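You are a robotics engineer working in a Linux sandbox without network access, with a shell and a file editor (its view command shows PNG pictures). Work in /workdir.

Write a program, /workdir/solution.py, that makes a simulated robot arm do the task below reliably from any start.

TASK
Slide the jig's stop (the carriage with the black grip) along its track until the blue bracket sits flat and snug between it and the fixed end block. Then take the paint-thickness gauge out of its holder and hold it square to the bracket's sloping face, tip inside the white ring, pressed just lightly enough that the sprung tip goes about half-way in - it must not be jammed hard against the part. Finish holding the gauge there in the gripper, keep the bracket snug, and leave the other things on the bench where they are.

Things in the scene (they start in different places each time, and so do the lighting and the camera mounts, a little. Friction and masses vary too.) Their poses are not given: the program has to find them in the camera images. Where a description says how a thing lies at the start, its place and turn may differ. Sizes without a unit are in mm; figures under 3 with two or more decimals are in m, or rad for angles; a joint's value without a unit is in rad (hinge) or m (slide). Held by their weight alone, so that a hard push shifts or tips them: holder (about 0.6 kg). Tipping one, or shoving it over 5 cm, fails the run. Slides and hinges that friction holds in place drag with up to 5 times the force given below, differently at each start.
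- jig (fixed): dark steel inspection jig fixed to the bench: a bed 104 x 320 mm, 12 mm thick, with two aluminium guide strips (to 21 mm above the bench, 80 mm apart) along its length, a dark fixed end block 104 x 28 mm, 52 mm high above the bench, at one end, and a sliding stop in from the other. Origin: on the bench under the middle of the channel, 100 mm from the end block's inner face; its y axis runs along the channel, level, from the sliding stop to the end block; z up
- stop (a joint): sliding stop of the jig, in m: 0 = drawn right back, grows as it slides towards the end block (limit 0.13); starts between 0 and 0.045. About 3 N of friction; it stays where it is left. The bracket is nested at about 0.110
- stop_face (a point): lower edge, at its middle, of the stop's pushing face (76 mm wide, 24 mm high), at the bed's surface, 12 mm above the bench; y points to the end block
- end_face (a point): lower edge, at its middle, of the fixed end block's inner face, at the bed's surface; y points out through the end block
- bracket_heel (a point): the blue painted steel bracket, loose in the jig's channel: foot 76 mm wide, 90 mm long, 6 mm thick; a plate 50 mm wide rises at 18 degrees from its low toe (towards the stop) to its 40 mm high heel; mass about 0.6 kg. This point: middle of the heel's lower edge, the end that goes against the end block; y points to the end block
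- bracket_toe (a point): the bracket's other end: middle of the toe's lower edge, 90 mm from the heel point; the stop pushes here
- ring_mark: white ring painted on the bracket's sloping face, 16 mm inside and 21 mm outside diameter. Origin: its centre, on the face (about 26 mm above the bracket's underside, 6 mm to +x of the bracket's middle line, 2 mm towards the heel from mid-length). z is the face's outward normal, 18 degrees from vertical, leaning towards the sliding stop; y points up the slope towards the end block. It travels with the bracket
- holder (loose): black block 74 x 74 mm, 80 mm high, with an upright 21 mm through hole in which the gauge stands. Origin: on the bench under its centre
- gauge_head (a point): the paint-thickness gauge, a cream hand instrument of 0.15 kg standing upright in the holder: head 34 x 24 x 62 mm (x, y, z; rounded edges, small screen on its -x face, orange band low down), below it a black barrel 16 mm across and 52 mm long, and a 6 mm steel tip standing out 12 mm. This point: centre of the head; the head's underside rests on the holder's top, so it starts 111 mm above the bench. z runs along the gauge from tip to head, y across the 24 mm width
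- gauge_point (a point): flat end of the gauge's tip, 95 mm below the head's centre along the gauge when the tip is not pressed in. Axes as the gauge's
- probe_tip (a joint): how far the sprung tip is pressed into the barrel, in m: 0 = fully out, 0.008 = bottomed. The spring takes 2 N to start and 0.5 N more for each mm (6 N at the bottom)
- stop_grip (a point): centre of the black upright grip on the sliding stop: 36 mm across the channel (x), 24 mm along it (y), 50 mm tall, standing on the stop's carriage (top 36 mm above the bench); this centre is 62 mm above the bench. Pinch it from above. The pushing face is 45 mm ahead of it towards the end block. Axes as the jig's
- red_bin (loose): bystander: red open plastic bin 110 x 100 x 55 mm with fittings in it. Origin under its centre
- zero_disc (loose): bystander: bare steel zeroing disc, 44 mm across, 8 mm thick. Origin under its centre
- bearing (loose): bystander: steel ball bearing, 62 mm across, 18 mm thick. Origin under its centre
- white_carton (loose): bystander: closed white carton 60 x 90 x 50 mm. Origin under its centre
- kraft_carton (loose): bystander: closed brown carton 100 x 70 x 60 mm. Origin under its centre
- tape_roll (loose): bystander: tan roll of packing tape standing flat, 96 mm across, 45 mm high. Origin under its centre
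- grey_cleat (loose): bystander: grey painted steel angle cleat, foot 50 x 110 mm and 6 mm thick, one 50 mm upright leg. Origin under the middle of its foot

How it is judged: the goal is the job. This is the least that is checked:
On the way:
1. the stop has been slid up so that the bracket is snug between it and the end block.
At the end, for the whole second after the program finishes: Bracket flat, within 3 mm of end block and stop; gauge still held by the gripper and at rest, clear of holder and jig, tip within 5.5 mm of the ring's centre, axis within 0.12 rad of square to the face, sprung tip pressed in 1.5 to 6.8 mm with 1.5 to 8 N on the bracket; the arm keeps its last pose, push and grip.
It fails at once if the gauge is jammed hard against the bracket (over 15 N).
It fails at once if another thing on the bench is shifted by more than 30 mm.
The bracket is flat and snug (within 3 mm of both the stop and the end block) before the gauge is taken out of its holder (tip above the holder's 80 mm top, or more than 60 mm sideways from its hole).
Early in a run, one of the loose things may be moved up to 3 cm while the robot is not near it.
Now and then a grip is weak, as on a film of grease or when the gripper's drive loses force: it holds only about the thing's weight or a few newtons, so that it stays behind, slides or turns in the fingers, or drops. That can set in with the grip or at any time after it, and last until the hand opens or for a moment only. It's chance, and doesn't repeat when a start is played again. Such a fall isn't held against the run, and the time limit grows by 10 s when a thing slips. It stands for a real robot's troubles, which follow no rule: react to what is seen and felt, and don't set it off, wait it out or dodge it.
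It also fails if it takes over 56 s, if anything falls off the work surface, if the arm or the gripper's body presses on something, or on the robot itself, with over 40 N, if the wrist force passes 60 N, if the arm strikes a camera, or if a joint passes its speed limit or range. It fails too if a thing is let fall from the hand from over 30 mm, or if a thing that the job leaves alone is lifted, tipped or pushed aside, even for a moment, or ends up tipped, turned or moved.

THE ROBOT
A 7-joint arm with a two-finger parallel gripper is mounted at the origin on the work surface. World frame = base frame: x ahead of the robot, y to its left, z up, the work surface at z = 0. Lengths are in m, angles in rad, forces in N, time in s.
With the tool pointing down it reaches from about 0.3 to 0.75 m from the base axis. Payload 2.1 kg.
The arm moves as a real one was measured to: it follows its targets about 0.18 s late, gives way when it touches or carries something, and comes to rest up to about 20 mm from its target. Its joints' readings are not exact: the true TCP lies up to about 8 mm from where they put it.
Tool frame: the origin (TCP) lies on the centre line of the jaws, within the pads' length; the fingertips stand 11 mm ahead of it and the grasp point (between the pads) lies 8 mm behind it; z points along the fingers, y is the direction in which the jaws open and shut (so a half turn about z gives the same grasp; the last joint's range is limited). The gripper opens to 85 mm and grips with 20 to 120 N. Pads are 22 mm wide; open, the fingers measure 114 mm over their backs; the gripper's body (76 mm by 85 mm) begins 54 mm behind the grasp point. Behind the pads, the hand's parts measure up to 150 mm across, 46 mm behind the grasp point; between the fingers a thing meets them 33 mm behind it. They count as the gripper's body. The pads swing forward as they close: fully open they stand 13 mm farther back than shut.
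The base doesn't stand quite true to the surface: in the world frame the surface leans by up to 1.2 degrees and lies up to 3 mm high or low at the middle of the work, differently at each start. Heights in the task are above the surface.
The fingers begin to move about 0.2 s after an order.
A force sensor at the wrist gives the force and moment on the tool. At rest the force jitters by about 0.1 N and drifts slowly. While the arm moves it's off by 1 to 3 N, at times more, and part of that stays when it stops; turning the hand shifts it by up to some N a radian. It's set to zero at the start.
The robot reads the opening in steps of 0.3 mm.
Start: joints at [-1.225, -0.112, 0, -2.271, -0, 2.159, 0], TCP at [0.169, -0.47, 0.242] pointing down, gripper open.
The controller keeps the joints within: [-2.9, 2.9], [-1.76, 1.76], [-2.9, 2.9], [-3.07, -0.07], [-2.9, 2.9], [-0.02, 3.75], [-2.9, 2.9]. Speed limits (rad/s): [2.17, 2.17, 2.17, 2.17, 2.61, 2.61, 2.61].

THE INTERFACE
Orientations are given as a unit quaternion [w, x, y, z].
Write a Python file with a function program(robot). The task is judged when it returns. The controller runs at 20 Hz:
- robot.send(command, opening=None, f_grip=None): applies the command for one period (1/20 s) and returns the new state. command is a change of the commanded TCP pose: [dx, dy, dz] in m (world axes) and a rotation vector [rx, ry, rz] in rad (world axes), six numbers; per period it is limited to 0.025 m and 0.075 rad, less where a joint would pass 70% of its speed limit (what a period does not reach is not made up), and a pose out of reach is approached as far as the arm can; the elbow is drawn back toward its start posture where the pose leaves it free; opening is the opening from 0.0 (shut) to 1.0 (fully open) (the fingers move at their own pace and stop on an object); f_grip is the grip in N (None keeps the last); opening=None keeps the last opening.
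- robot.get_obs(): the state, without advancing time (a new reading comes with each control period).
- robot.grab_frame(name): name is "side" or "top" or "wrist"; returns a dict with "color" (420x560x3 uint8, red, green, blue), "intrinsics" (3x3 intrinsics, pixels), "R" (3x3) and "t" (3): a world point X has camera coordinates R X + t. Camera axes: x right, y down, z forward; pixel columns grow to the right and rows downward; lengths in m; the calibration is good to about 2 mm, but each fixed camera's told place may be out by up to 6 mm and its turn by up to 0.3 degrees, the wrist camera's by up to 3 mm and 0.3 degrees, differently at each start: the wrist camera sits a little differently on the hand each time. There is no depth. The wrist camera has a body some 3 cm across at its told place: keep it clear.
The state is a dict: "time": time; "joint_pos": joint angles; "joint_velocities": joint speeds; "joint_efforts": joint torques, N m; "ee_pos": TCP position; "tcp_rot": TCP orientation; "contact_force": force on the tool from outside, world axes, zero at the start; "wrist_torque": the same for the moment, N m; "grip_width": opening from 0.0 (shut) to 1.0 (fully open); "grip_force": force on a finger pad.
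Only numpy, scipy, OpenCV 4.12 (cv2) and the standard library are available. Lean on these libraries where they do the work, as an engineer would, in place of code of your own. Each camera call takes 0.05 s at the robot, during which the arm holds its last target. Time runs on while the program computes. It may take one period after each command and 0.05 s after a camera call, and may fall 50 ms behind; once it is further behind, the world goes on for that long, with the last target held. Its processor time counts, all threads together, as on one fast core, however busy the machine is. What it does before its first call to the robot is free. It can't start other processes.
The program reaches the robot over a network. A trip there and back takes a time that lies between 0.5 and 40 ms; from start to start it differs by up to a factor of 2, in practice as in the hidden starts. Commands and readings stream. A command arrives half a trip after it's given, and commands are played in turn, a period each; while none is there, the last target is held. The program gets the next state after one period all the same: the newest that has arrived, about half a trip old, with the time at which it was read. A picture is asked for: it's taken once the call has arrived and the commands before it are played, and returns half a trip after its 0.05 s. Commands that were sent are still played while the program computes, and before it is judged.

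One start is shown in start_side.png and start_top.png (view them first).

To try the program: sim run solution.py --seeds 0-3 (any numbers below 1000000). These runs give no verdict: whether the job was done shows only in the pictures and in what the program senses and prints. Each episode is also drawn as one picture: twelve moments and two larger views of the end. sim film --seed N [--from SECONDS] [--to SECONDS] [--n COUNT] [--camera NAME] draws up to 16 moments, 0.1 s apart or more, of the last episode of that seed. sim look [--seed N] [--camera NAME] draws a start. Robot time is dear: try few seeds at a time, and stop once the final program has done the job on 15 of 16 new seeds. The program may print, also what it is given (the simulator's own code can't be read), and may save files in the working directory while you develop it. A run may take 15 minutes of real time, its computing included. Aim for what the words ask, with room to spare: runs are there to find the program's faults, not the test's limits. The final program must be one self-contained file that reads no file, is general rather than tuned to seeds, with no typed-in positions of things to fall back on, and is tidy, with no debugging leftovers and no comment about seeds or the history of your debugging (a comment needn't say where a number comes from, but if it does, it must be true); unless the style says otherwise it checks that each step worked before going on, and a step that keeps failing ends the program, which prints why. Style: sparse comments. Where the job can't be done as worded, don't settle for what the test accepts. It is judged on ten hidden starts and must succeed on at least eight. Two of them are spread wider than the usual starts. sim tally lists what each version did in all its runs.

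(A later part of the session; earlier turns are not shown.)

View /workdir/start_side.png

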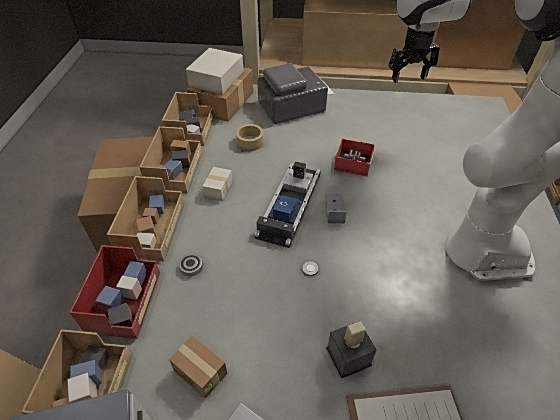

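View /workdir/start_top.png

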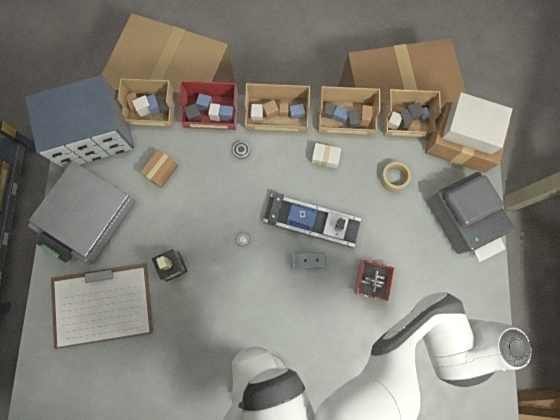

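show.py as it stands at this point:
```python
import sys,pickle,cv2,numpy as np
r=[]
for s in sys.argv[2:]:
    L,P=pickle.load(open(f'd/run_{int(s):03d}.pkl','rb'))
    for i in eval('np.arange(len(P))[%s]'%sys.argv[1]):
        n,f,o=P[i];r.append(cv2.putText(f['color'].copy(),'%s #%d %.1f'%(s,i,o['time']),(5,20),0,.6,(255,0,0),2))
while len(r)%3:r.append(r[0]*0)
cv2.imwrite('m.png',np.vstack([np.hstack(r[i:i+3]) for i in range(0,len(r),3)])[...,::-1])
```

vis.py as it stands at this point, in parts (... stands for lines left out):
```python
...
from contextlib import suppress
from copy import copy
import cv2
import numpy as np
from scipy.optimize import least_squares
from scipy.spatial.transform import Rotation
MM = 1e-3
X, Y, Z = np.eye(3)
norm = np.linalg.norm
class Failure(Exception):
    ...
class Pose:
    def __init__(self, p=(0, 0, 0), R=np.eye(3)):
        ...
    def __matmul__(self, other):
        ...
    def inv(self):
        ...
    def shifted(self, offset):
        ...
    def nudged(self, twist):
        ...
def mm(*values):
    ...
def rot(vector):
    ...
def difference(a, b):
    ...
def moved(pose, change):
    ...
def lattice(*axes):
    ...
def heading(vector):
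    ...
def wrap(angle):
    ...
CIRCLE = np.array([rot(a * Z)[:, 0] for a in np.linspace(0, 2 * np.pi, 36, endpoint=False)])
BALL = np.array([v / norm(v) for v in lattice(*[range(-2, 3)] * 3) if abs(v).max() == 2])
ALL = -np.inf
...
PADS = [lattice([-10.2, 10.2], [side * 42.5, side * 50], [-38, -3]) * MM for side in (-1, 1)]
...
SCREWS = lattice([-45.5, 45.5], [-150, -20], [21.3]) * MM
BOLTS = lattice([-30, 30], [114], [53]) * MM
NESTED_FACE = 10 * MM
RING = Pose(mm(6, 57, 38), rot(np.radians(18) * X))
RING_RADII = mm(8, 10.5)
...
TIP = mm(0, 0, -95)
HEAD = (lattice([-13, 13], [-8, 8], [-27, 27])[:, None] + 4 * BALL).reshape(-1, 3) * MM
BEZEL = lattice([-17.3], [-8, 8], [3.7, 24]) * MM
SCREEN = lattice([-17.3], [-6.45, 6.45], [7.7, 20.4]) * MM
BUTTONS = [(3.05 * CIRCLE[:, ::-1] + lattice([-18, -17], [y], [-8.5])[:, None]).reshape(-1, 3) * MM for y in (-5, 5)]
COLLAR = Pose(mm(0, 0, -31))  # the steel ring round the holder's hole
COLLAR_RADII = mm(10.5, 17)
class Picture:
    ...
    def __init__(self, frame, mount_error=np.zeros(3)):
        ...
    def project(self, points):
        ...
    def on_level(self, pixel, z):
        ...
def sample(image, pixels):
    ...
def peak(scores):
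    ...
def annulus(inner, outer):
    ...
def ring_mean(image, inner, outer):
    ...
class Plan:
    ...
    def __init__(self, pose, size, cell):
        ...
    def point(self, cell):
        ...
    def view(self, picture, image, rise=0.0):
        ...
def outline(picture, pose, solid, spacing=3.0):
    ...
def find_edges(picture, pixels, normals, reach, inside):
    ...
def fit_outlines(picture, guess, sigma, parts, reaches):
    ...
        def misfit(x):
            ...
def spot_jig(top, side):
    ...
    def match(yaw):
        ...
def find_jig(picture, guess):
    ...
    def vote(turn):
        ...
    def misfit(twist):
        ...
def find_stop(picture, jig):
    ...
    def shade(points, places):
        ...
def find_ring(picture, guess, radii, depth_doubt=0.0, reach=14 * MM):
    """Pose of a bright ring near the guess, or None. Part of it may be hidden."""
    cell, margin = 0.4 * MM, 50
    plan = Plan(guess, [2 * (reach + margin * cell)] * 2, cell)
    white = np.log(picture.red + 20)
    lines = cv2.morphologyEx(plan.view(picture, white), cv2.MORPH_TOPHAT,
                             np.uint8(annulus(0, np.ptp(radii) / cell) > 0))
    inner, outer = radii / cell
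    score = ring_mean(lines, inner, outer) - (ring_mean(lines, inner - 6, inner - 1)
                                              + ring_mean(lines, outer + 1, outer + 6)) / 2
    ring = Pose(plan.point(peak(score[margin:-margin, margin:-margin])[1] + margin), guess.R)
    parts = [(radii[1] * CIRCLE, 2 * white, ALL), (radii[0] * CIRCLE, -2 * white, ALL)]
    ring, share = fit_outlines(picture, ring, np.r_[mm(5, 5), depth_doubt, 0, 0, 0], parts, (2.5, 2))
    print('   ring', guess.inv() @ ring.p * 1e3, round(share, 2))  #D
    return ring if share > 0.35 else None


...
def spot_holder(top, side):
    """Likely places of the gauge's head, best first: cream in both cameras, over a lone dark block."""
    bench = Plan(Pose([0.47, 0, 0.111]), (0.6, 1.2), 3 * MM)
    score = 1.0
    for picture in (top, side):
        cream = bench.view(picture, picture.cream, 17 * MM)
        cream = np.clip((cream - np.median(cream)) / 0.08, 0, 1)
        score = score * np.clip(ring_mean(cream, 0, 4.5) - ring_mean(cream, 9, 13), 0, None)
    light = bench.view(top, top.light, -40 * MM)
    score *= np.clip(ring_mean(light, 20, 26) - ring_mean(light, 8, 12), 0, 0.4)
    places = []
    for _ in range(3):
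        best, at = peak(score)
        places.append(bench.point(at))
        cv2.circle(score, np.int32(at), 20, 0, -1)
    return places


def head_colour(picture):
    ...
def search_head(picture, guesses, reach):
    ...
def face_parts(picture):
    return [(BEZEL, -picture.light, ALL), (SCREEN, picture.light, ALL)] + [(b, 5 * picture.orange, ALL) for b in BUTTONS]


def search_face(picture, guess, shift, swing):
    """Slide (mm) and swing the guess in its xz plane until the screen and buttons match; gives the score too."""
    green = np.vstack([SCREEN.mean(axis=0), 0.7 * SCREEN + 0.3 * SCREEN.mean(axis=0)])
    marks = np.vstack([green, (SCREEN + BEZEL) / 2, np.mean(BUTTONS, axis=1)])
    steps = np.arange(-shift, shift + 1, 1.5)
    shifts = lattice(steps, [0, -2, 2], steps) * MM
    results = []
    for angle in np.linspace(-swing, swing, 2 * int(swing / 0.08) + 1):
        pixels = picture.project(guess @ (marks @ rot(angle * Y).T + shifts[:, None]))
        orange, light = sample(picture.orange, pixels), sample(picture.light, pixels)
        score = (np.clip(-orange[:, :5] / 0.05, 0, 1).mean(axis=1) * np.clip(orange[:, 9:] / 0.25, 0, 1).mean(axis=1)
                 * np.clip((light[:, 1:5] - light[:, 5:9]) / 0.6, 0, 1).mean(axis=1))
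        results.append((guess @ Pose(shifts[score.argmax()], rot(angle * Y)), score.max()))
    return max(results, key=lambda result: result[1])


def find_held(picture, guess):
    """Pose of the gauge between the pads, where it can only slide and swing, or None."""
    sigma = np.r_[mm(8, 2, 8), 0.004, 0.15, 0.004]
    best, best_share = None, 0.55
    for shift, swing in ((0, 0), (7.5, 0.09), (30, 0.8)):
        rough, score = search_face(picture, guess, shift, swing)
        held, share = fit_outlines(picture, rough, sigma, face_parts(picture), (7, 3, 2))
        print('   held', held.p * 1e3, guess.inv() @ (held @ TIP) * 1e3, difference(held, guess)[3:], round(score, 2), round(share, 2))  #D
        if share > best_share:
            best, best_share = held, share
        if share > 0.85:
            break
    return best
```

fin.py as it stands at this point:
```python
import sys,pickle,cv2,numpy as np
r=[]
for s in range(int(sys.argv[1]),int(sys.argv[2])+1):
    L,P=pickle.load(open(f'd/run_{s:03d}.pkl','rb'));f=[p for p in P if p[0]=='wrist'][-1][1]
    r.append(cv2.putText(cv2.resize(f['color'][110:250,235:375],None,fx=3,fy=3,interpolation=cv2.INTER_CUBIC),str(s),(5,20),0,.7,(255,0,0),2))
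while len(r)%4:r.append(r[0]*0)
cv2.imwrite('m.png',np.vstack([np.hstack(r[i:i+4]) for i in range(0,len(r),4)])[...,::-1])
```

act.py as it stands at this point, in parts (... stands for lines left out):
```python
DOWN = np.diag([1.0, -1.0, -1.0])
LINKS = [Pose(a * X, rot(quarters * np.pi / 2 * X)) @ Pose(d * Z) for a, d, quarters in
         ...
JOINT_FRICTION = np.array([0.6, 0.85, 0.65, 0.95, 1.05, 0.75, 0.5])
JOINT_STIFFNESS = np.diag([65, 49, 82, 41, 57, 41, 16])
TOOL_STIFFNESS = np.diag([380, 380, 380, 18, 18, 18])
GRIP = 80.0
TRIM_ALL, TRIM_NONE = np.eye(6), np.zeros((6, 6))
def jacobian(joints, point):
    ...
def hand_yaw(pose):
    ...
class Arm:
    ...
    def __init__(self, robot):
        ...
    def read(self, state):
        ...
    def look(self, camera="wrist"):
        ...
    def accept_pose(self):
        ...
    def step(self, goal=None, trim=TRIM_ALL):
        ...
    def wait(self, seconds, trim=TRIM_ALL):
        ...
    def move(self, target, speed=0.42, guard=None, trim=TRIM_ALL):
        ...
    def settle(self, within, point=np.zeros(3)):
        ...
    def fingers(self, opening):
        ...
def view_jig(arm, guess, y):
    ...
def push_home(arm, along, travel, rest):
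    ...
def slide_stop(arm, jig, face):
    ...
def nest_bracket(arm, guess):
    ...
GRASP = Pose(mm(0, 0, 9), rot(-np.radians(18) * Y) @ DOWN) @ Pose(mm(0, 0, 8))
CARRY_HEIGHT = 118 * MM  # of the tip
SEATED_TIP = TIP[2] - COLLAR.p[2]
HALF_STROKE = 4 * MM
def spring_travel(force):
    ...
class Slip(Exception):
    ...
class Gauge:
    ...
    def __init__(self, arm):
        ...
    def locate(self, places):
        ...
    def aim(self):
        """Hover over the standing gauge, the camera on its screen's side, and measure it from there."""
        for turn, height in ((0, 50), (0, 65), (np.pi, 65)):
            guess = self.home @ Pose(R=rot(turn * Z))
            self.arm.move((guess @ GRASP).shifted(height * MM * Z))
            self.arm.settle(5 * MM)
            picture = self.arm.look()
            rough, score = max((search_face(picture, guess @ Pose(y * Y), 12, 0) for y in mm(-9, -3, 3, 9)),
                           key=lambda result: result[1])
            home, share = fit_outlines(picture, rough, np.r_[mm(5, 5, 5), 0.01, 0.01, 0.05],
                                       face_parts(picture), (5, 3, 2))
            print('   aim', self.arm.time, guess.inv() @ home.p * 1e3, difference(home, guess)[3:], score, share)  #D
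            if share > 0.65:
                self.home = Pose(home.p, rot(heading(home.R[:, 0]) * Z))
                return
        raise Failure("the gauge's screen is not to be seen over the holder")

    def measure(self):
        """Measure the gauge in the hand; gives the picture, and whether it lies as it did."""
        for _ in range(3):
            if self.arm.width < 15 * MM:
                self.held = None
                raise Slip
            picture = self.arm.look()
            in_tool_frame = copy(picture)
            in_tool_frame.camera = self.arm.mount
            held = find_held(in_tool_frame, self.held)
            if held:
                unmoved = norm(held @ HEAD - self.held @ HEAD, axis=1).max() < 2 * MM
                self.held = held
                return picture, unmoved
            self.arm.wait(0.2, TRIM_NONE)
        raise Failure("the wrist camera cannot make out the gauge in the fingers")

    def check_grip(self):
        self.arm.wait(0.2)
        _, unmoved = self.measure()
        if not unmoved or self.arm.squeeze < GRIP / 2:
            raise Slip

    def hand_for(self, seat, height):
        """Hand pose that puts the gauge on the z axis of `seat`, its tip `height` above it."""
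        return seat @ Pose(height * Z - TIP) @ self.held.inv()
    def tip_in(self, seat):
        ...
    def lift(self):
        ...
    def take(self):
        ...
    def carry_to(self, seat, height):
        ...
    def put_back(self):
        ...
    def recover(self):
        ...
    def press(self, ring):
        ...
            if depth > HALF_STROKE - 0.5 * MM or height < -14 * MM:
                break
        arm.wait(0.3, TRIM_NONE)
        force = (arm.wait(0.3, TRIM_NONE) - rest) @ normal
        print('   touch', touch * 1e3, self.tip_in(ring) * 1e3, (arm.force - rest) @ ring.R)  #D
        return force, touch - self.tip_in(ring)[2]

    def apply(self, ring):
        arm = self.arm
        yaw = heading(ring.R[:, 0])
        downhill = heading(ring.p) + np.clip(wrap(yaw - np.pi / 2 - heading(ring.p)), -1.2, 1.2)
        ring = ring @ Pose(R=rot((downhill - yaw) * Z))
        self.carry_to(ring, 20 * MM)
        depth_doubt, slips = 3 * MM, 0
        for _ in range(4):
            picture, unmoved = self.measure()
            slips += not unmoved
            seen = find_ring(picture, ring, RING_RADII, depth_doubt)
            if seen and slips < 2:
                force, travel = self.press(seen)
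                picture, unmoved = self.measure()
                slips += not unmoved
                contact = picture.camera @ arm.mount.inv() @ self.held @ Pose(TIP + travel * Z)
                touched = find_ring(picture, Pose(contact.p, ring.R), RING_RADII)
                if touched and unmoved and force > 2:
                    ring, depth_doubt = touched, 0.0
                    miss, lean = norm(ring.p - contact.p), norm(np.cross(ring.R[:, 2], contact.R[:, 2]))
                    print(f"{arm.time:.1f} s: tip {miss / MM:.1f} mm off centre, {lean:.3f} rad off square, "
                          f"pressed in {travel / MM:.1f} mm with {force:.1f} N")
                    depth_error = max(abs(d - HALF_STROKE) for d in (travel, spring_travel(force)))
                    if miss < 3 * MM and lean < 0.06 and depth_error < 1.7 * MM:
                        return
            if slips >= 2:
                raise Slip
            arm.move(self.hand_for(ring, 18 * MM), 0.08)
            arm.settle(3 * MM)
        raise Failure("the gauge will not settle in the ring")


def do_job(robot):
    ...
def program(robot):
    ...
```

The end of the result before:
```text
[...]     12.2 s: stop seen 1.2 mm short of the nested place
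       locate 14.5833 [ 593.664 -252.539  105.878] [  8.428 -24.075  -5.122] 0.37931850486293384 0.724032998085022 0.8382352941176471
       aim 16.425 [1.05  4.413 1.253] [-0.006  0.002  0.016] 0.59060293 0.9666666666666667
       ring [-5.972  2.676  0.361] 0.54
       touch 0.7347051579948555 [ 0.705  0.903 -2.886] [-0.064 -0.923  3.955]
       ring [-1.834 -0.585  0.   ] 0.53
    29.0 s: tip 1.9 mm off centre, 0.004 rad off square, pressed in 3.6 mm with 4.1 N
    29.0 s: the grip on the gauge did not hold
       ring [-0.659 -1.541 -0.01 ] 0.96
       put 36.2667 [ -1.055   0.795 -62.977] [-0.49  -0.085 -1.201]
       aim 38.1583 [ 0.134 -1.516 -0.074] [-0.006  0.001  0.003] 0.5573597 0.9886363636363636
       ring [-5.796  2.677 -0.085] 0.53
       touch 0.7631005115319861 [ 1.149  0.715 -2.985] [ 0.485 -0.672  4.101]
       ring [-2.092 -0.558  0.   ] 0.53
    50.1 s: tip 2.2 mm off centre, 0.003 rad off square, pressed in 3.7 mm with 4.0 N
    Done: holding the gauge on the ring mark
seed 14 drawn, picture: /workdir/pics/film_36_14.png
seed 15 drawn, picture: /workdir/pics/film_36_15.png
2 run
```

```bash
cd /workdir; python3 show.py "[3,5,6,7,12,13]" 14 15
```

View /workdir/m.png

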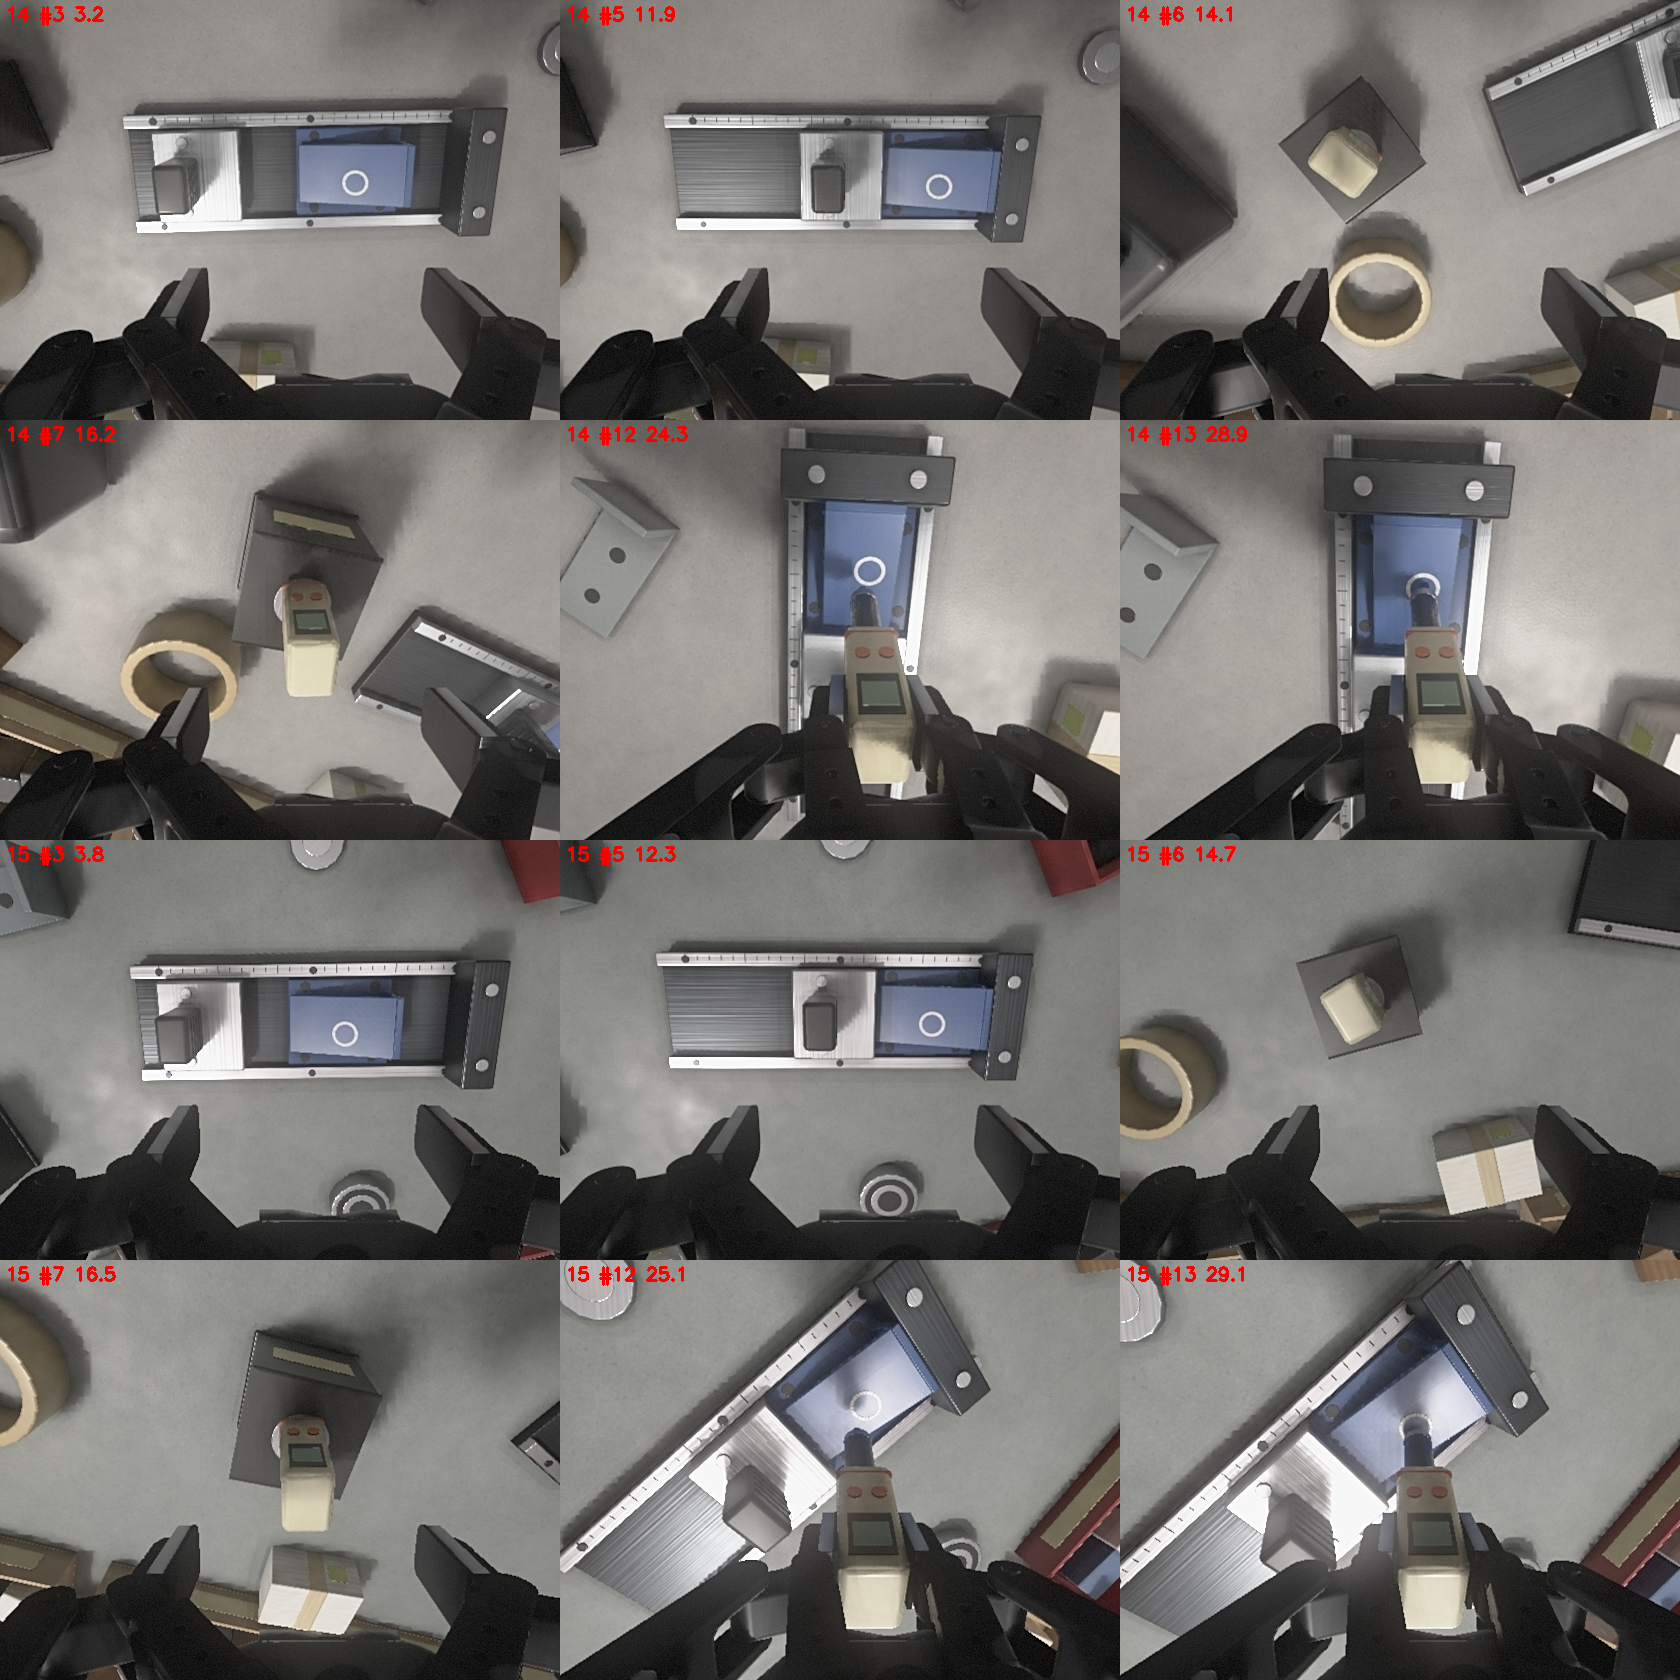

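```bash
cd /workdir; cat > reg.py <<'E'
import re,sys,pickle,glob
src=re.sub(r'.*#D\n','',open('vis.py').read()+open('act.py').read())
for a,b in zip(sys.argv[1::2],sys.argv[2::2]):assert a in src;src=src.replace(a,b)
exec(src)
np.set_printoptions(precision=2,suppress=True,linewidth=200)
_f=fit_outlines;SH=[]
def fit_outlines(*a):r=_f(*a);SH.append(r[1]);return r
class R:
    def __init__(s,P):s.P=P
    def get_obs(s):return s.P[0][2]
    def grab_frame(s,n):return s.P[0][1]
for fn in sorted(glob.glob('d/run_*'))[2:]:
    L,P=pickle.load(open(fn,'rb'));a=Arm(R(P));pic=lambda k:Picture(P[k][1],a.mount_error)
    j=find_jig(pic(5),spot_jig(Picture(P[1][1]),Picture(P[2][1])));SH.clear()
    r0=find_ring(pic(5),j@RING,RING_RADII);r1=find_ring(pic(-2),r0,RING_RADII,.003);r2=find_ring(pic(-1),r1,RING_RADII);s=np.array(SH)
    p=pic(8);c=p.camera;p.camera=a.mount;h=find_held(p,GRASP.inv());g=c@a.mount.inv()@h;s2=SH[-1]
    p=pic(7);rough,sc=max((search_face(p,g@Pose(y*Y+mm(3,0,-4)),12,0) for y in mm(-9,-3,3,9)),key=lambda r:r[1])
    g2,sh=fit_outlines(p,rough,np.r_[mm(5,5,5),.01,.01,.05],face_parts(p),(5,3,2))
    print(fn[6:9],s,r0.inv()@r1.p*1e3,r1.inv()@r2.p*1e3,'| held',h@TIP*1e3,'%.2f aim %.2f %.2f'%(s2,sc,sh),g.inv()@g2.p*1e3)
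E
export OMP_NUM_THREADS=1; python3 reg.py; python3 - <<'E'
s=open('vis.py').read()
s=s.replace("    white = np.log(picture.red + 20)\n","    white = np.log(picture.red + 20) - 5 * np.minimum(picture.blue, 0.12)  # in glare only the hue shows it\n")
s=s.replace("np.clip(-orange[:, :5] / 0.05, 0, 1)","np.clip(0.4 - orange[:, :5] / 0.08, 0, 1)")
s=s.replace("    return [(BEZEL, -picture.light, ALL), (SCREEN, picture.light, ALL)] + [(b, 5 * picture.orange, ALL) for b in BUTTONS]","    light, orange = 1.6 * picture.light, 5 * picture.orange\n    return [(BEZEL, -light, ALL), (SCREEN, light, ALL)] + [(button, orange, ALL) for button in BUTTONS]")
open('vis.py','w').write(s)
E
echo; python3 reg.py
```

```text
002 [1.  1.  0.7] [-0.8   5.64  0.96] [-0.37  1.09 -0.  ] | held [-32.01   0.11  88.89] 1.00 aim 0.99 1.00 [-0.03 -0.45 -2.59]
003 [1.   1.   0.73] [-0.88  5.49  0.72] [-0.18  1.43 -0.  ] | held [-32.7    0.1   87.68] 0.98 aim 0.78 0.99 [-2.17 -1.02  0.18]
004 [1.   1.   0.68] [-2.45  5.74  0.98] [-0.47  1.09  0.  ] | held [-33.96   0.05  88.09] 1.00 aim 1.00 1.00 [ 0.26  0.38 -0.87]
005 [1.   1.   0.68] [-2.14  5.63  0.95] [-0.51  1.05  0.  ] | held [-34.08  -0.49  88.  ] 1.00 aim 1.00 0.96 [ 1.43  0.12 -0.74]
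006 [1.   1.   0.72] [-0.3   4.72  0.67] [0.04 1.18 0.  ] | held [-34.69   0.03  90.09] 1.00 aim 1.00 1.00 [ 1.8   0.48 -0.47]
007 [1.  1.  0.7] [-0.81  4.57  0.65] [-0.08  1.06  0.  ] | held [-35.93  -0.27  88.14] 0.88 aim 0.91 1.00 [ 2.26  0.58 -1.44]
008 [1.   1.   0.72] [0.67 3.9  1.02] [0.09 1.09 0.  ] | held [-34.71   0.13  89.59] 0.98 aim 0.96 0.97 [ 2.71 -0.57 -1.93]
009 [1.  1.  0.7] [1.07 5.37 0.65] [-0.2   1.11  0.  ] | held [-33.09   0.13  89.54] 1.00 aim 0.99 0.98 [ 1.26  0.42 -2.92]
010 [1.   1.   0.69] [-1.2   5.99  0.76] [-0.21  1.04  0.  ] | held [-33.76  -0.13  90.55] 0.99 aim 1.00 1.00 [-0.24  0.03 -2.17]
011 [1.   1.   0.69] [-0.88  5.15  1.02] [-0.51  0.85  0.  ] | held [-31.04   0.11  90.92] 1.00 aim 1.00 1.00 [-0.34 -0.41 -1.34]
012 [1.   1.   0.71] [-2.92  6.42  1.26] [-0.44  0.91  0.  ] | held [-31.14   0.38  94.26] 0.98 aim 0.88 0.99 [-0.71 -0.57 -1.68]
013 [1.  1.  0.7] [-0.95  6.09  0.54] [-0.24  0.77 -0.  ] | held [-33.6   -0.    91.65] 0.99 aim 0.99 1.00 [ 0.94 -0.11 -2.79]
014 [1.   1.   0.72] [1.84 4.24 1.15] [0.19 1.14 0.  ] | held [-34.81  -0.05  93.67] 0.99 aim 0.44 0.99 [-1.14  0.68 -0.73]
015 [1.   0.54 0.53] [-3.01  5.63  0.04] [-0.6   0.72  0.  ] | held [-32.87   0.08  90.8 ] 1.00 aim 0.55 0.97 [ 0.43 -0.46 -3.17]

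002 [1.  1.  0.7] [-0.8   5.64  0.98] [-0.37  1.08 -0.  ] | held [-31.96   0.13  88.85] 1.00 aim 0.99 1.00 [-0.14 -0.46 -2.39]
003 [1.   1.   0.73] [-0.88  5.49  0.75] [-0.18  1.42  0.  ] | held [-32.62   0.11  87.61] 1.00 aim 0.78 0.99 [-2.21 -1.09  0.31]
004 [1.   1.   0.68] [-2.44  5.74  0.97] [-0.46  1.08  0.  ] | held [-33.92   0.06  88.09] 1.00 aim 1.00 1.00 [ 0.11  0.35 -0.62]
005 [1.   1.   0.68] [-2.14  5.63  0.93] [-0.51  1.05  0.  ] | held [-33.93  -0.49  87.97] 1.00 aim 1.00 0.98 [ 1.26  0.09 -0.44]
006 [1.   1.   0.72] [-0.31  4.72  0.67] [0.04 1.18 0.  ] | held [-34.69   0.03  90.09] 1.00 aim 1.00 1.00 [ 1.66  0.47 -0.21]
007 [1.  1.  0.7] [-0.81  4.58  0.66] [-0.08  1.05 -0.  ] | held [-35.81  -0.28  88.25] 0.89 aim 0.91 1.00 [ 2.15  0.55 -1.27]
008 [1.   1.   0.73] [0.66 3.91 1.04] [ 0.1   1.11 -0.  ] | held [-34.24   0.15  89.71] 0.98 aim 0.95 0.96 [ 2.44 -0.63 -1.54]
009 [1.   1.   0.72] [1.07 5.36 0.65] [-0.2   1.11  0.  ] | held [-33.07   0.13  89.52] 1.00 aim 0.99 0.98 [ 1.13  0.4  -2.68]
010 [1.   1.   0.69] [-1.19  5.98  0.76] [-0.2   1.03 -0.  ] | held [-33.67  -0.12  90.53] 1.00 aim 1.00 1.00 [-0.45 -0.   -1.82]
011 [1.   1.   0.69] [-0.87  5.15  1.01] [-0.5   0.85  0.  ] | held [-31.05   0.11  90.92] 1.00 aim 1.00 1.00 [-0.45 -0.44 -1.13]
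012 [1.   1.   0.69] [-2.92  6.42  1.24] [-0.44  0.91  0.  ] | held [-31.11   0.39  94.27] 0.98 aim 0.88 0.99 [-0.53 -0.51 -2.  ]
013 [1.  1.  0.7] [-0.94  6.08  0.53] [-0.25  0.78  0.  ] | held [-33.34   0.01  91.65] 1.00 aim 0.99 1.00 [ 0.78 -0.16 -2.51]
014 [1.   1.   0.72] [1.83 4.24 1.16] [0.19 1.14 0.  ] | held [-34.61  -0.05  93.72] 0.99 aim 0.49 1.00 [-1.19  0.65 -0.63]
015 [1.   0.89 0.62] [-3.25  5.89  0.88] [-0.65  0.76  0.  ] | held [-32.77   0.07  90.78] 1.00 aim 0.56 0.99 [ 0.44 -0.51 -3.14]
```

```bash
cd /workdir; sed -n '1,/def grab_frame/p' reg.py | sed '/^for a,b/d' > sq.py; cat >> sq.py <<'E'
for s in range(int(sys.argv[1]),int(sys.argv[2])+1):
    L,P=pickle.load(open(f'd/run_{s:03d}.pkl','rb'));a=Arm(R(P));pic=lambda k:Picture(P[k][1],a.mount_error)
    j=find_jig(pic(3),spot_jig(Picture(P[1][1]),Picture(P[2][1])))
    r0=find_ring(pic(5),find_jig(pic(5),j)@RING,RING_RADII);j=find_jig(pic(5),j);p=pic(-1);r=find_ring(p,r0,RING_RADII)
    if not r:print(s,'no ring');continue
    M=[j.inv()@r0.p];U=[p.project(r.p)];j=j.shifted(r.p-r0.p)
    for i,m in enumerate(np.vstack([SCREWS,BOLTS])):
        pl=Plan(j@Pose(m),(.028,.028),.0005);ra,sz,sg=(6,9,-1) if i<4 else (10,16,1)
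        d=np.float32(np.clip(ra+.5-np.hypot(*np.mgrid[-sz:sz+1,-sz:sz+1]),0,1))
        b,at=peak(cv2.matchTemplate(pl.view(p,p.light),sg*d,cv2.TM_CCOEFF_NORMED))
        if b>.8:M.append(m);U.append(p.project(pl.point(at+sz)))
    f=least_squares(lambda x:np.r_[(p.project(j.nudged(x)@M)-U).ravel()/.3,x/[.02,.02,.02,.2,.2,.2]],np.zeros(6));j=j.nudged(f.x)
    c=p.camera;p.camera=a.mount;g=c@a.mount.inv()@find_held(p,GRASP.inv());ring=j@Pose(M[0],RING.R)
    print(s,len(M),'res %.2f'%(.3*abs(f.fun[:-6]).max()),'lean',(ring.R.T@g.R[:,2])[:2],'free tip',ring.inv()@g@TIP*1e3)
E
OMP_NUM_THREADS=1 python3 sq.py 2 15
```

```text
2 5 res 0.15 lean [ 0.01 -0.01] free tip [-1.34  1.35 -2.49]
3 3 res 0.11 lean [-0.02  0.02] free tip [-0.35  0.63 -4.19]
4 5 res 0.16 lean [-0. -0.] free tip [-2.63  1.56 -2.62]
5 5 res 0.14 lean [0. 0.] free tip [-1.84  0.91 -3.72]
6 4 res 0.10 lean [-0.01  0.01] free tip [ 0.21 -0.3  -3.05]
7 3 res 0.08 lean [-0.03  0.03] free tip [ 1.61 -0.49 -3.99]
8 4 res 0.13 lean [-0.01  0.01] free tip [ 0.52 -0.78 -2.68]
9 4 res 0.17 lean [-0.  0.] free tip [ 0.52 -0.92 -2.49]
10 5 res 0.19 lean [-0.01  0.  ] free tip [ 0.97 -0.34 -3.49]
11 5 res 0.13 lean [ 0.01 -0.  ] free tip [ 0.3   0.72 -1.94]
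12 5 res 0.31 lean [-0.02  0.  ] free tip [ 1.63  0.17 -1.99]
13 5 res 0.12 lean [-0.  0.] free tip [ 0.19  0.   -1.88]
14 4 res 0.20 lean [-0.    0.02] free tip [ 0.2  -1.37 -2.37]
15 3 res 0.00 lean [-0.01  0.02] free tip [ 1.66 -0.69 -2.61]
```

```bash
cd /workdir; python3 - <<'E'
s=open('act.py').read()
s=s.replace('''                touched = find_ring(picture, Pose(contact.p, ring.R), RING_RADII)
                if touched and unmoved and force > 2:
                    ring, depth_doubt = touched, 0.0
''','''                seen = find_ring(picture, Pose(contact.p, ring.R), RING_RADII)
                if seen and unmoved and force > 2:
                    ring, depth_doubt = seen, 0.0
''').replace('''                raise Slip
            arm.move(self.hand_for(ring, 18 * MM), 0.08)
''','''                raise Slip
            arm.move(self.hand_for(ring, 18 * MM), 0.08)
            if not seen:  # turn the camera out of the glare
                ring, depth_doubt = ring @ Pose(R=rot(0.5 * Z)), 3 * MM
                arm.move(self.hand_for(ring, 18 * MM))
''').replace('''    def apply(self, ring):
''','''    def apply(self, ring):
        """Press the gauge on the ring mark until place, angle and depth check out; a second slip ends it."""
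''')
open('act.py','w').write(s)
E
cat > mk.sh <<'E'
cat vis.py act.py | grep -v '#D$' | sed 's/rough, score = search_face/rough, _ = search_face/; s/rough, score = max/rough, _ = max/; s/best, at = peak(score)$/_, at = peak(score)/' > solution.py
E
sh mk.sh; sed -n 1,345p solution.py; awk 'length>120' solution.py; sim run solution.py --seeds 100-105
```

```text
"""Nest the bracket in the jig, then hold the thickness gauge on the bracket's ring mark."""
from contextlib import suppress
from copy import copy

import cv2
import numpy as np
from scipy.optimize import least_squares
from scipy.spatial.transform import Rotation

MM = 1e-3
X, Y, Z = np.eye(3)
norm = np.linalg.norm


class Failure(Exception):
    """A step that could not be done."""


class Pose:
    def __init__(self, p=(0, 0, 0), R=np.eye(3)):
        self.p, self.R = np.array(p, float), R

    def __matmul__(self, other):
        if isinstance(other, Pose):
            return Pose(self @ other.p, self.R @ other.R)
        return np.asarray(other) @ self.R.T + self.p

    def inv(self):
        return Pose(-self.R.T @ self.p, self.R.T)

    def shifted(self, offset):
        return Pose(self.p + offset, self.R)

    def nudged(self, twist):
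        return self @ Pose(twist[:3], rot(twist[3:]))


def mm(*values):
    return np.array(values, float) * MM


def rot(vector):
    return cv2.Rodrigues(np.array(vector, float))[0]


def difference(a, b):
    """Shift and rotation vector, in world axes, that take pose b to pose a."""
    return np.r_[a.p - b.p, Rotation.from_matrix(a.R @ b.R.T).as_rotvec()]


def moved(pose, change):
    return Pose(pose.p + change[:3], rot(change[3:]) @ pose.R)


def lattice(*axes):
    return np.stack(np.meshgrid(*axes, indexing="ij"), -1).reshape(-1, len(axes))


def heading(vector):
    return np.arctan2(vector[1], vector[0])


def wrap(angle):
    return (angle + np.pi) % (2 * np.pi) - np.pi


CIRCLE = np.array([rot(a * Z)[:, 0] for a in np.linspace(0, 2 * np.pi, 36, endpoint=False)])
BALL = np.array([v / norm(v) for v in lattice(*[range(-2, 3)] * 3) if abs(v).max() == 2])
ALL = -np.inf

# Tool frame, fingers open
PADS = [lattice([-10.2, 10.2], [side * 42.5, side * 50], [-38, -3]) * MM for side in (-1, 1)]

# Jig frame
SCREWS = lattice([-45.5, 45.5], [-150, -20], [21.3]) * MM
BOLTS = lattice([-30, 30], [114], [53]) * MM
NESTED_FACE = 10 * MM
RING = Pose(mm(6, 57, 38), rot(np.radians(18) * X))
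RING_RADII = mm(8, 10.5)

# Gauge frame
TIP = mm(0, 0, -95)
HEAD = (lattice([-13, 13], [-8, 8], [-27, 27])[:, None] + 4 * BALL).reshape(-1, 3) * MM
BEZEL = lattice([-17.3], [-8, 8], [3.7, 24]) * MM
SCREEN = lattice([-17.3], [-6.45, 6.45], [7.7, 20.4]) * MM
BUTTONS = [(3.05 * CIRCLE[:, ::-1] + lattice([-18, -17], [y], [-8.5])[:, None]).reshape(-1, 3) * MM for y in (-5, 5)]
COLLAR = Pose(mm(0, 0, -31))  # the steel ring round the holder's hole
COLLAR_RADII = mm(10.5, 17)


# ---------------------------------------------------------------- pictures

class Picture:
    """A camera frame; `camera` is the camera's pose in the frame in which things are sought."""

    def __init__(self, frame, mount_error=np.zeros(3)):
        self.K = frame["intrinsics"]
        self.camera = Pose(frame["t"] + mount_error, frame["R"]).inv()
        self.rgb = cv2.GaussianBlur(frame["color"].astype(np.float32), (0, 0), 0.7)
        r, g, b = cv2.split(self.rgb)
        self.red = r
        self.light = np.log(np.maximum(np.maximum(r, g), b) + 20)
        self.blue = (b - r) / (b + r + 40)
        self.orange = (r - g) / (g + 40)
        self.cream = (np.minimum(r, g) - b) / (g + 40)

    def project(self, points):
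        q = (self.camera.inv() @ points) @ self.K.T
        return q[..., :2] / q[..., 2:]

    def on_level(self, pixel, z):
        ray = self.camera.R @ np.linalg.solve(self.K, np.r_[pixel, 1])
        return self.camera.p + ray * (z - self.camera.p[2]) / ray[2]


def sample(image, pixels):
    return cv2.remap(image, np.float32(pixels), None, cv2.INTER_LINEAR, borderMode=cv2.BORDER_REPLICATE)


def peak(scores):
    """Highest value of an image and its place, to a fraction of a pixel."""
    _, best, _, at = cv2.minMaxLoc(scores)
    near = cv2.getRectSubPix(np.float32(scores), (3, 3), at)
    return best, np.add(at, [(c - a) / (2 * (2 * b - a - c) + 1e-9) for a, b, c in (near[1], near[:, 1])])


def annulus(inner, outer):
    n = int(outer) + 1
    radius = np.hypot(*np.mgrid[-n:n + 1, -n:n + 1])
    kernel = np.clip(outer + 0.5 - radius, 0, 1) * np.clip(radius + 0.5 - inner, 0, 1)
    return np.float32(kernel / kernel.sum())


def ring_mean(image, inner, outer):
    return cv2.filter2D(image, -1, annulus(inner, outer))


class Plan:
    """A grid in the xy plane of a pose and centred on it, onto which pictures are resampled."""

    def __init__(self, pose, size, cell):
        self.shape = tuple(int(round(s / cell)) + 1 for s in size)
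        self.axes = pose.R[:, :2] * cell
        self.corner = pose.p - self.axes @ (np.array(self.shape) - 1) / 2

    def point(self, cell):
        return self.corner + self.axes @ cell

    def view(self, picture, image, rise=0.0):
        rays = np.c_[self.axes, self.corner + rise * Z - picture.camera.p]
        return cv2.warpPerspective(image, picture.K @ picture.camera.R.T @ rays, self.shape,
                                   flags=cv2.INTER_LINEAR | cv2.WARP_INVERSE_MAP, borderMode=cv2.BORDER_REPLICATE)


def outline(picture, pose, solid, spacing=3.0):
    """Points along a convex solid's outline, in its own frame, and their outward normals in the picture."""
    pixels = picture.project(pose @ solid)
    hull = cv2.convexHull(np.float32(pixels), returnPoints=False).ravel()
    hull = np.r_[hull, hull[0]]
    sides = np.diff(pixels[hull], axis=0)
    along = np.r_[0, np.cumsum(norm(sides, axis=1))]
    stations = np.arange(spacing / 2, along[-1], spacing)
    points = np.stack([np.interp(stations, along, c) for c in solid[hull].T], axis=1)
    normals = sides[np.searchsorted(along, stations) - 1] @ [[0, -1], [1, 0]]
    return points, normals / norm(normals, axis=1, keepdims=True)


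def find_edges(picture, pixels, normals, reach, inside):
    """Distance along each normal to the edge across which `inside` falls, and whether there is one."""
    steps = np.arange(-reach - 2, reach + 2.01, 0.5)
    lines = pixels[:, None] + steps[:, None] * normals[:, None]
    rgb = sample(picture.rgb, lines)
    sharpness = norm(rgb[:, 5:-3] - rgb[:, 3:-5], axis=2)
    level = sample(inside, lines)
    score = np.sqrt(sharpness) * np.clip(level[:, :-8] - level[:, 8:], 0, 0.6)
    score *= 1 - 0.4 * (steps[4:-4] / reach) ** 2
    weight = (score / (score.max(axis=1, keepdims=True) + 1e-9)) ** 8
    weight *= np.abs(np.arange(score.shape[1]) - score.argmax(axis=1)[:, None]) <= 2
    return weight @ steps[4:-4] / (weight.sum(axis=1) + 1e-9), score.max(axis=1) > 0.8


def fit_outlines(picture, guess, sigma, parts, reaches):
    """Refine a pose against the outlines of its parts; also gives the share of the outlines that fits.

    A part is a convex solid, an image that is high inside it, and the least z at which it shows.
    """
    x = np.zeros(6)
    for reach in reaches:
        pose, rows = guess.nudged(x * sigma), []
        for solid, inside, lowest in parts:
            points, normals = outline(picture, pose, solid)
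            shown = points[:, 2] > lowest
            points, normals = points[shown], normals[shown]
            pixels = picture.project(pose @ points)
            shift, found = find_edges(picture, pixels, normals, reach, inside)
            rows.append((points, normals, pixels + shift[:, None] * normals, found))
        points, normals, edges, found = map(np.concatenate, zip(*rows))

        def misfit(x):
            errors = ((picture.project(guess.nudged(x * sigma) @ points) - edges) * normals).sum(axis=1) * found
            return np.r_[errors / (1 + (4 * errors / reach) ** 2) ** 0.35, x]

        fit = least_squares(misfit, x, max_nfev=6, x_scale=3)
        x = fit.x
    return guess.nudged(x * sigma), np.mean(found & (np.abs(fit.fun[:-6]) < 0.65))


# ---------------------------------------------------------------- finding the jig

def spot_jig(top, side):
    """Rough pose of the jig: the blue bracket, then the strips and end block around it."""
    bench = Plan(Pose([0.52, 0, 0.035]), (0.52, 1.0), 4 * MM)
    blue = np.minimum(*[np.clip(bench.view(p, p.blue), 0, 0.25) for p in (top, side)])
    bracket = bench.point(peak(ring_mean(blue, 0, 10))[1])
    x, y = np.meshgrid(np.abs(np.arange(-64, 65, 2)), np.arange(-188, 161, 2))
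    template = np.full(x.shape, 0.7, np.float32)
    bed = (x < 53) & (y > -175) & (y < 147)
    template[bed] = 0.2
    template[bed & (x > 39) & (x < 51)] = 0.9
    template[bed & (y > 99) & (y < 129)] = 0.2
    template[(x < 39) & (y > -150) & (y < -75)] = 0.6
    shade = np.clip(top.light - 5 * np.clip(top.blue - 0.06, 0, 0.15), 4.2, None)

    def match(yaw):
        plan = Plan(Pose(bracket, rot(yaw * Z)) @ Pose(mm(0, -42, -13)), (0.16, 0.44), 2 * MM)
        score, at = peak(cv2.matchTemplate(plan.view(top, shade), template, cv2.TM_CCOEFF_NORMED))
        return score, yaw, plan.point(at + (32, 94)) * (1, 1, 0)

    _, yaw, origin = max(map(match, np.radians(np.arange(-180, 180, 2))))
    return Pose(origin, rot(yaw * Z))


def find_jig(picture, guess):
    """Pose of the jig from the screws in its strips and the bolts in its end block, or None."""
    marks = np.vstack([SCREWS, BOLTS])
    plans = [Plan(guess @ Pose(m), (0.08, 0.08), 0.5 * MM) for m in marks]
    scores = []
    for i, plan in enumerate(plans):
        radius, size, sign = (6, 9, -1) if i < len(SCREWS) else (10, 16, 1)
        disc = np.float32(np.clip(radius + 0.5 - np.hypot(*np.mgrid[-size:size + 1, -size:size + 1]), 0, 1))
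        view = plan.view(picture, picture.light)
        likeness = np.pad(cv2.matchTemplate(view, sign * disc, cv2.TM_CCOEFF_NORMED), size)
        contrast = sign * (ring_mean(view, 0, radius) - ring_mean(view, radius, size))
        scores.append(np.clip(likeness, 0, 1) * np.clip(contrast / 0.12, 0, 1))

    def vote(turn):
        shifts = (marks @ rot(turn * Z).T - marks)[:, :2] / (0.5 * MM)
        total, at = peak(sum(cv2.getRectSubPix(s, s.shape, 80 + d) for s, d in zip(spread, shifts)))
        return total, turn, at + shifts

    spread = [cv2.blur(cv2.dilate(s, np.ones((15, 15))), (7, 7)) for s in scores]
    seen, pixels = [], []
    for mark, plan, score, at in zip(marks, plans, scores, max(map(vote, np.linspace(-0.1, 0.1, 17)))[2]):
        window = cv2.circle(np.zeros_like(score), np.int32(at), 16, 1, -1)
        best, at = peak(score * window)
        if best > 0.45:
            seen.append(mark)
            pixels.append(picture.project(plan.point(at)))
    level = Pose(guess.p, rot(heading(guess.R[:, 0]) * Z))

    def misfit(twist):
        errors = picture.project(level.nudged(twist) @ seen) - pixels
        return np.r_[errors.ravel() / 0.4, twist / (0.05, 0.05, 0.01, 0.015, 0.015, 0.2)]

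    while len(seen) >= 4:
        fit = least_squares(misfit, np.zeros(6), method="lm")
        errors = 0.4 * norm(fit.fun[:-6].reshape(-1, 2), axis=1)
        if errors.max() < 1.2:
            return level.nudged(fit.x)
        del seen[errors.argmax()], pixels[errors.argmax()]
    return None


def find_stop(picture, jig):
    """Place of the stop's pushing face along the jig's y axis."""
    def shade(points, places):
        return sample(image, picture.project(jig @ (points * MM + places[:, None, None] * Y))).mean(axis=1)

    image = np.log(picture.red + 20)
    near = np.sign((jig.inv() @ picture.camera.p)[0])
    across = np.linspace(-30, 30, 13)
    places = np.arange(-106, 32, 1.0) * MM
    carriage = shade(lattice(across, [-2, -6, -12], [36]), places) + shade(
        lattice([33 * near], np.arange(-66, 0, 2), [36]), places)
    grip = shade(lattice([-12, 0, 12], np.arange(-56, -33, 2), [50, 70, 86]), places)
    beyond = shade(lattice(across, [-74, -70, 2, 6], [36]), places)
    places = places[np.argmax(carriage - grip - beyond)] + np.arange(-4, 4, 0.1) * MM
    step = shade(lattice(across, [-0.8], [36]), places) - shade(lattice(across, [0.8], [36]), places)
    return places[np.argmax(step)]


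def find_ring(picture, guess, radii, depth_doubt=0.0, reach=14 * MM):
    """Pose of a bright ring near the guess, or None. Part of it may be hidden."""
    cell, margin = 0.4 * MM, 50
    plan = Plan(guess, [2 * (reach + margin * cell)] * 2, cell)
    white = np.log(picture.red + 20) - 5 * np.minimum(picture.blue, 0.12)  # in glare only the hue shows it
    lines = cv2.morphologyEx(plan.view(picture, white), cv2.MORPH_TOPHAT,
                             np.uint8(annulus(0, np.ptp(radii) / cell) > 0))
    inner, outer = radii / cell
    score = ring_mean(lines, inner, outer) - (ring_mean(lines, inner - 6, inner - 1)
                                              + ring_mean(lines, outer + 1, outer + 6)) / 2
    ring = Pose(plan.point(peak(score[margin:-margin, margin:-margin])[1] + margin), guess.R)
    parts = [(radii[1] * CIRCLE, 2 * white, ALL), (radii[0] * CIRCLE, -2 * white, ALL)]
    ring, share = fit_outlines(picture, ring, np.r_[mm(5, 5), depth_doubt, 0, 0, 0], parts, (2.5, 2))
    return ring if share > 0.35 else None


# ---------------------------------------------------------------- finding the gauge

def spot_holder(top, side):
    """Likely places of the gauge's head, best first: cream in both cameras, over a lone dark block."""
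    bench = Plan(Pose([0.47, 0, 0.111]), (0.6, 1.2), 3 * MM)
    score = 1.0
    for picture in (top, side):
        cream = bench.view(picture, picture.cream, 17 * MM)
        cream = np.clip((cream - np.median(cream)) / 0.08, 0, 1)
        score = score * np.clip(ring_mean(cream, 0, 4.5) - ring_mean(cream, 9, 13), 0, None)
    light = bench.view(top, top.light, -40 * MM)
    score *= np.clip(ring_mean(light, 20, 26) - ring_mean(light, 8, 12), 0, 0.4)
    places = []
    for _ in range(3):
        _, at = peak(score)
        places.append(bench.point(at))
        cv2.circle(score, np.int32(at), 20, 0, -1)
    return places


def head_colour(picture):
    return np.clip((picture.cream - 0.02) / 0.08, 0, 1)


def search_head(picture, guesses, reach):
    """The guess whose outline best covers a cream patch, moved level onto that patch, and its score."""
    centre = np.round(picture.project(guesses[0].p))
    scale = picture.K[0, 0] / norm(guesses[0].p - picture.camera.p)
    half, slack = int(45 * MM * scale), int(reach * scale)
    patch = cv2.getRectSubPix(head_colour(picture), [2 * (half + slack) + 1] * 2, centre)
    results = []
    for guess in guesses:
        pixels = picture.project(guess @ HEAD) - centre + half
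        inside = np.zeros([2 * half + 1] * 2, np.float32)
        cv2.fillConvexPoly(inside, cv2.convexHull(np.int32(pixels * 16)), 1, shift=4)
        around = cv2.dilate(inside, np.uint8(annulus(0, 5 * MM * scale) > 0)) - inside
        best, at = peak(cv2.matchTemplate(patch, inside / inside.sum() - around / around.sum(), cv2.TM_CCORR))
        results.append((Pose(picture.on_level(picture.project(guess.p) + at - slack, guess.p[2]), guess.R), best))
        score = (np.clip(0.4 - orange[:, :5] / 0.08, 0, 1).mean(axis=1) * np.clip(orange[:, 9:] / 0.25, 0, 1).mean(axis=1)
seed 100: ran (33.01 s, 0.16 s of it while the program computed)
  peaks (forces smoothed over 0.04 s; joint_speed as a share of its limit): {'wrist_N': 23.01, 'joint_speed': 0.4}
  printed:
    12.2 s: stop seen 0.9 mm short of the nested place
    18.3 s: the grip on the gauge did not hold
    31.6 s: tip 1.1 mm off centre, 0.003 rad off square, pressed in 4.0 mm with 3.9 N
    Done: holding the gauge on the ring mark
seed 101: ran (32.79 s, 0.16 s of it while the program computed)
  peaks (forces smoothed over 0.04 s; joint_speed as a share of its limit): {'wrist_N': 15.52, 'joint_speed': 0.4}
  printed:
    11.4 s: stop seen 0.5 mm short of the nested place
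    18.5 s: the grip on the gauge did not hold
    31.4 s: tip 2.0 mm off centre, 0.004 rad off square, pressed in 3.4 mm with 3.9 N
    Done: holding the gauge on the ring mark
seed 102: ran (28.48 s, 0.16 s of it while the program computed)
  peaks (forces smoothed over 0.04 s; joint_speed as a share of its limit): {'wrist_N': 13.88, 'joint_speed': 0.48}
  printed:
    11.7 s: stop seen 1.1 mm short of the nested place
    27.1 s: tip 1.4 mm off centre, 0.005 rad off square, pressed in 4.0 mm with 3.9 N
    Done: holding the gauge on the ring mark
seed 103: ran (38.23 s, 0.16 s of it while the program computed)
  peaks (forces smoothed over 0.04 s; joint_speed as a share of its limit): {'wrist_N': 14.62, 'joint_speed': 0.48}
  printed:
    11.8 s: stop seen 0.7 mm short of the nested place
    18.3 s: the grip on the gauge did not hold
    23.5 s: the grip on the gauge did not hold
    36.8 s: tip 0.6 mm off centre, 0.003 rad off square, pressed in 4.0 mm with 3.6 N
    Done: holding the gauge on the ring mark
seed 104: ran (29.99 s, 0.15 s of it while the program computed)
  peaks (forces smoothed over 0.04 s; joint_speed as a share of its limit): {'wrist_N': 20.63, 'joint_speed': 0.57}
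  printed:
    12.1 s: stop seen 0.9 mm short of the nested place
    28.6 s: tip 1.4 mm off centre, 0.007 rad off square, pressed in 3.6 mm with 4.2 N
    Done: holding the gauge on the ring mark
seed 105: ran (31.87 s, 0.16 s of it while the program computed)
  peaks (forces smoothed over 0.04 s; joint_speed as a share of its limit): {'wrist_N': 23.31, 'joint_speed': 0.57}
  printed:
    12.7 s: stop seen 0.4 mm short of the nested place
    30.5 s: tip 1.2 mm off centre, 0.005 rad off square, pressed in 3.8 mm with 3.8 N
    Done: holding the gauge on the ring mark
seed 100 drawn, picture: /workdir/pics/film_42_100.png
seed 101 drawn, picture: /workdir/pics/film_42_101.png
seed 102 drawn, picture: /workdir/pics/film_42_102.png
seed 103 drawn, picture: /workdir/pics/film_42_103.png
seed 104 drawn, picture: /workdir/pics/film_42_104.png
seed 105 drawn, picture: /workdir/pics/film_42_105.png
6 run
```

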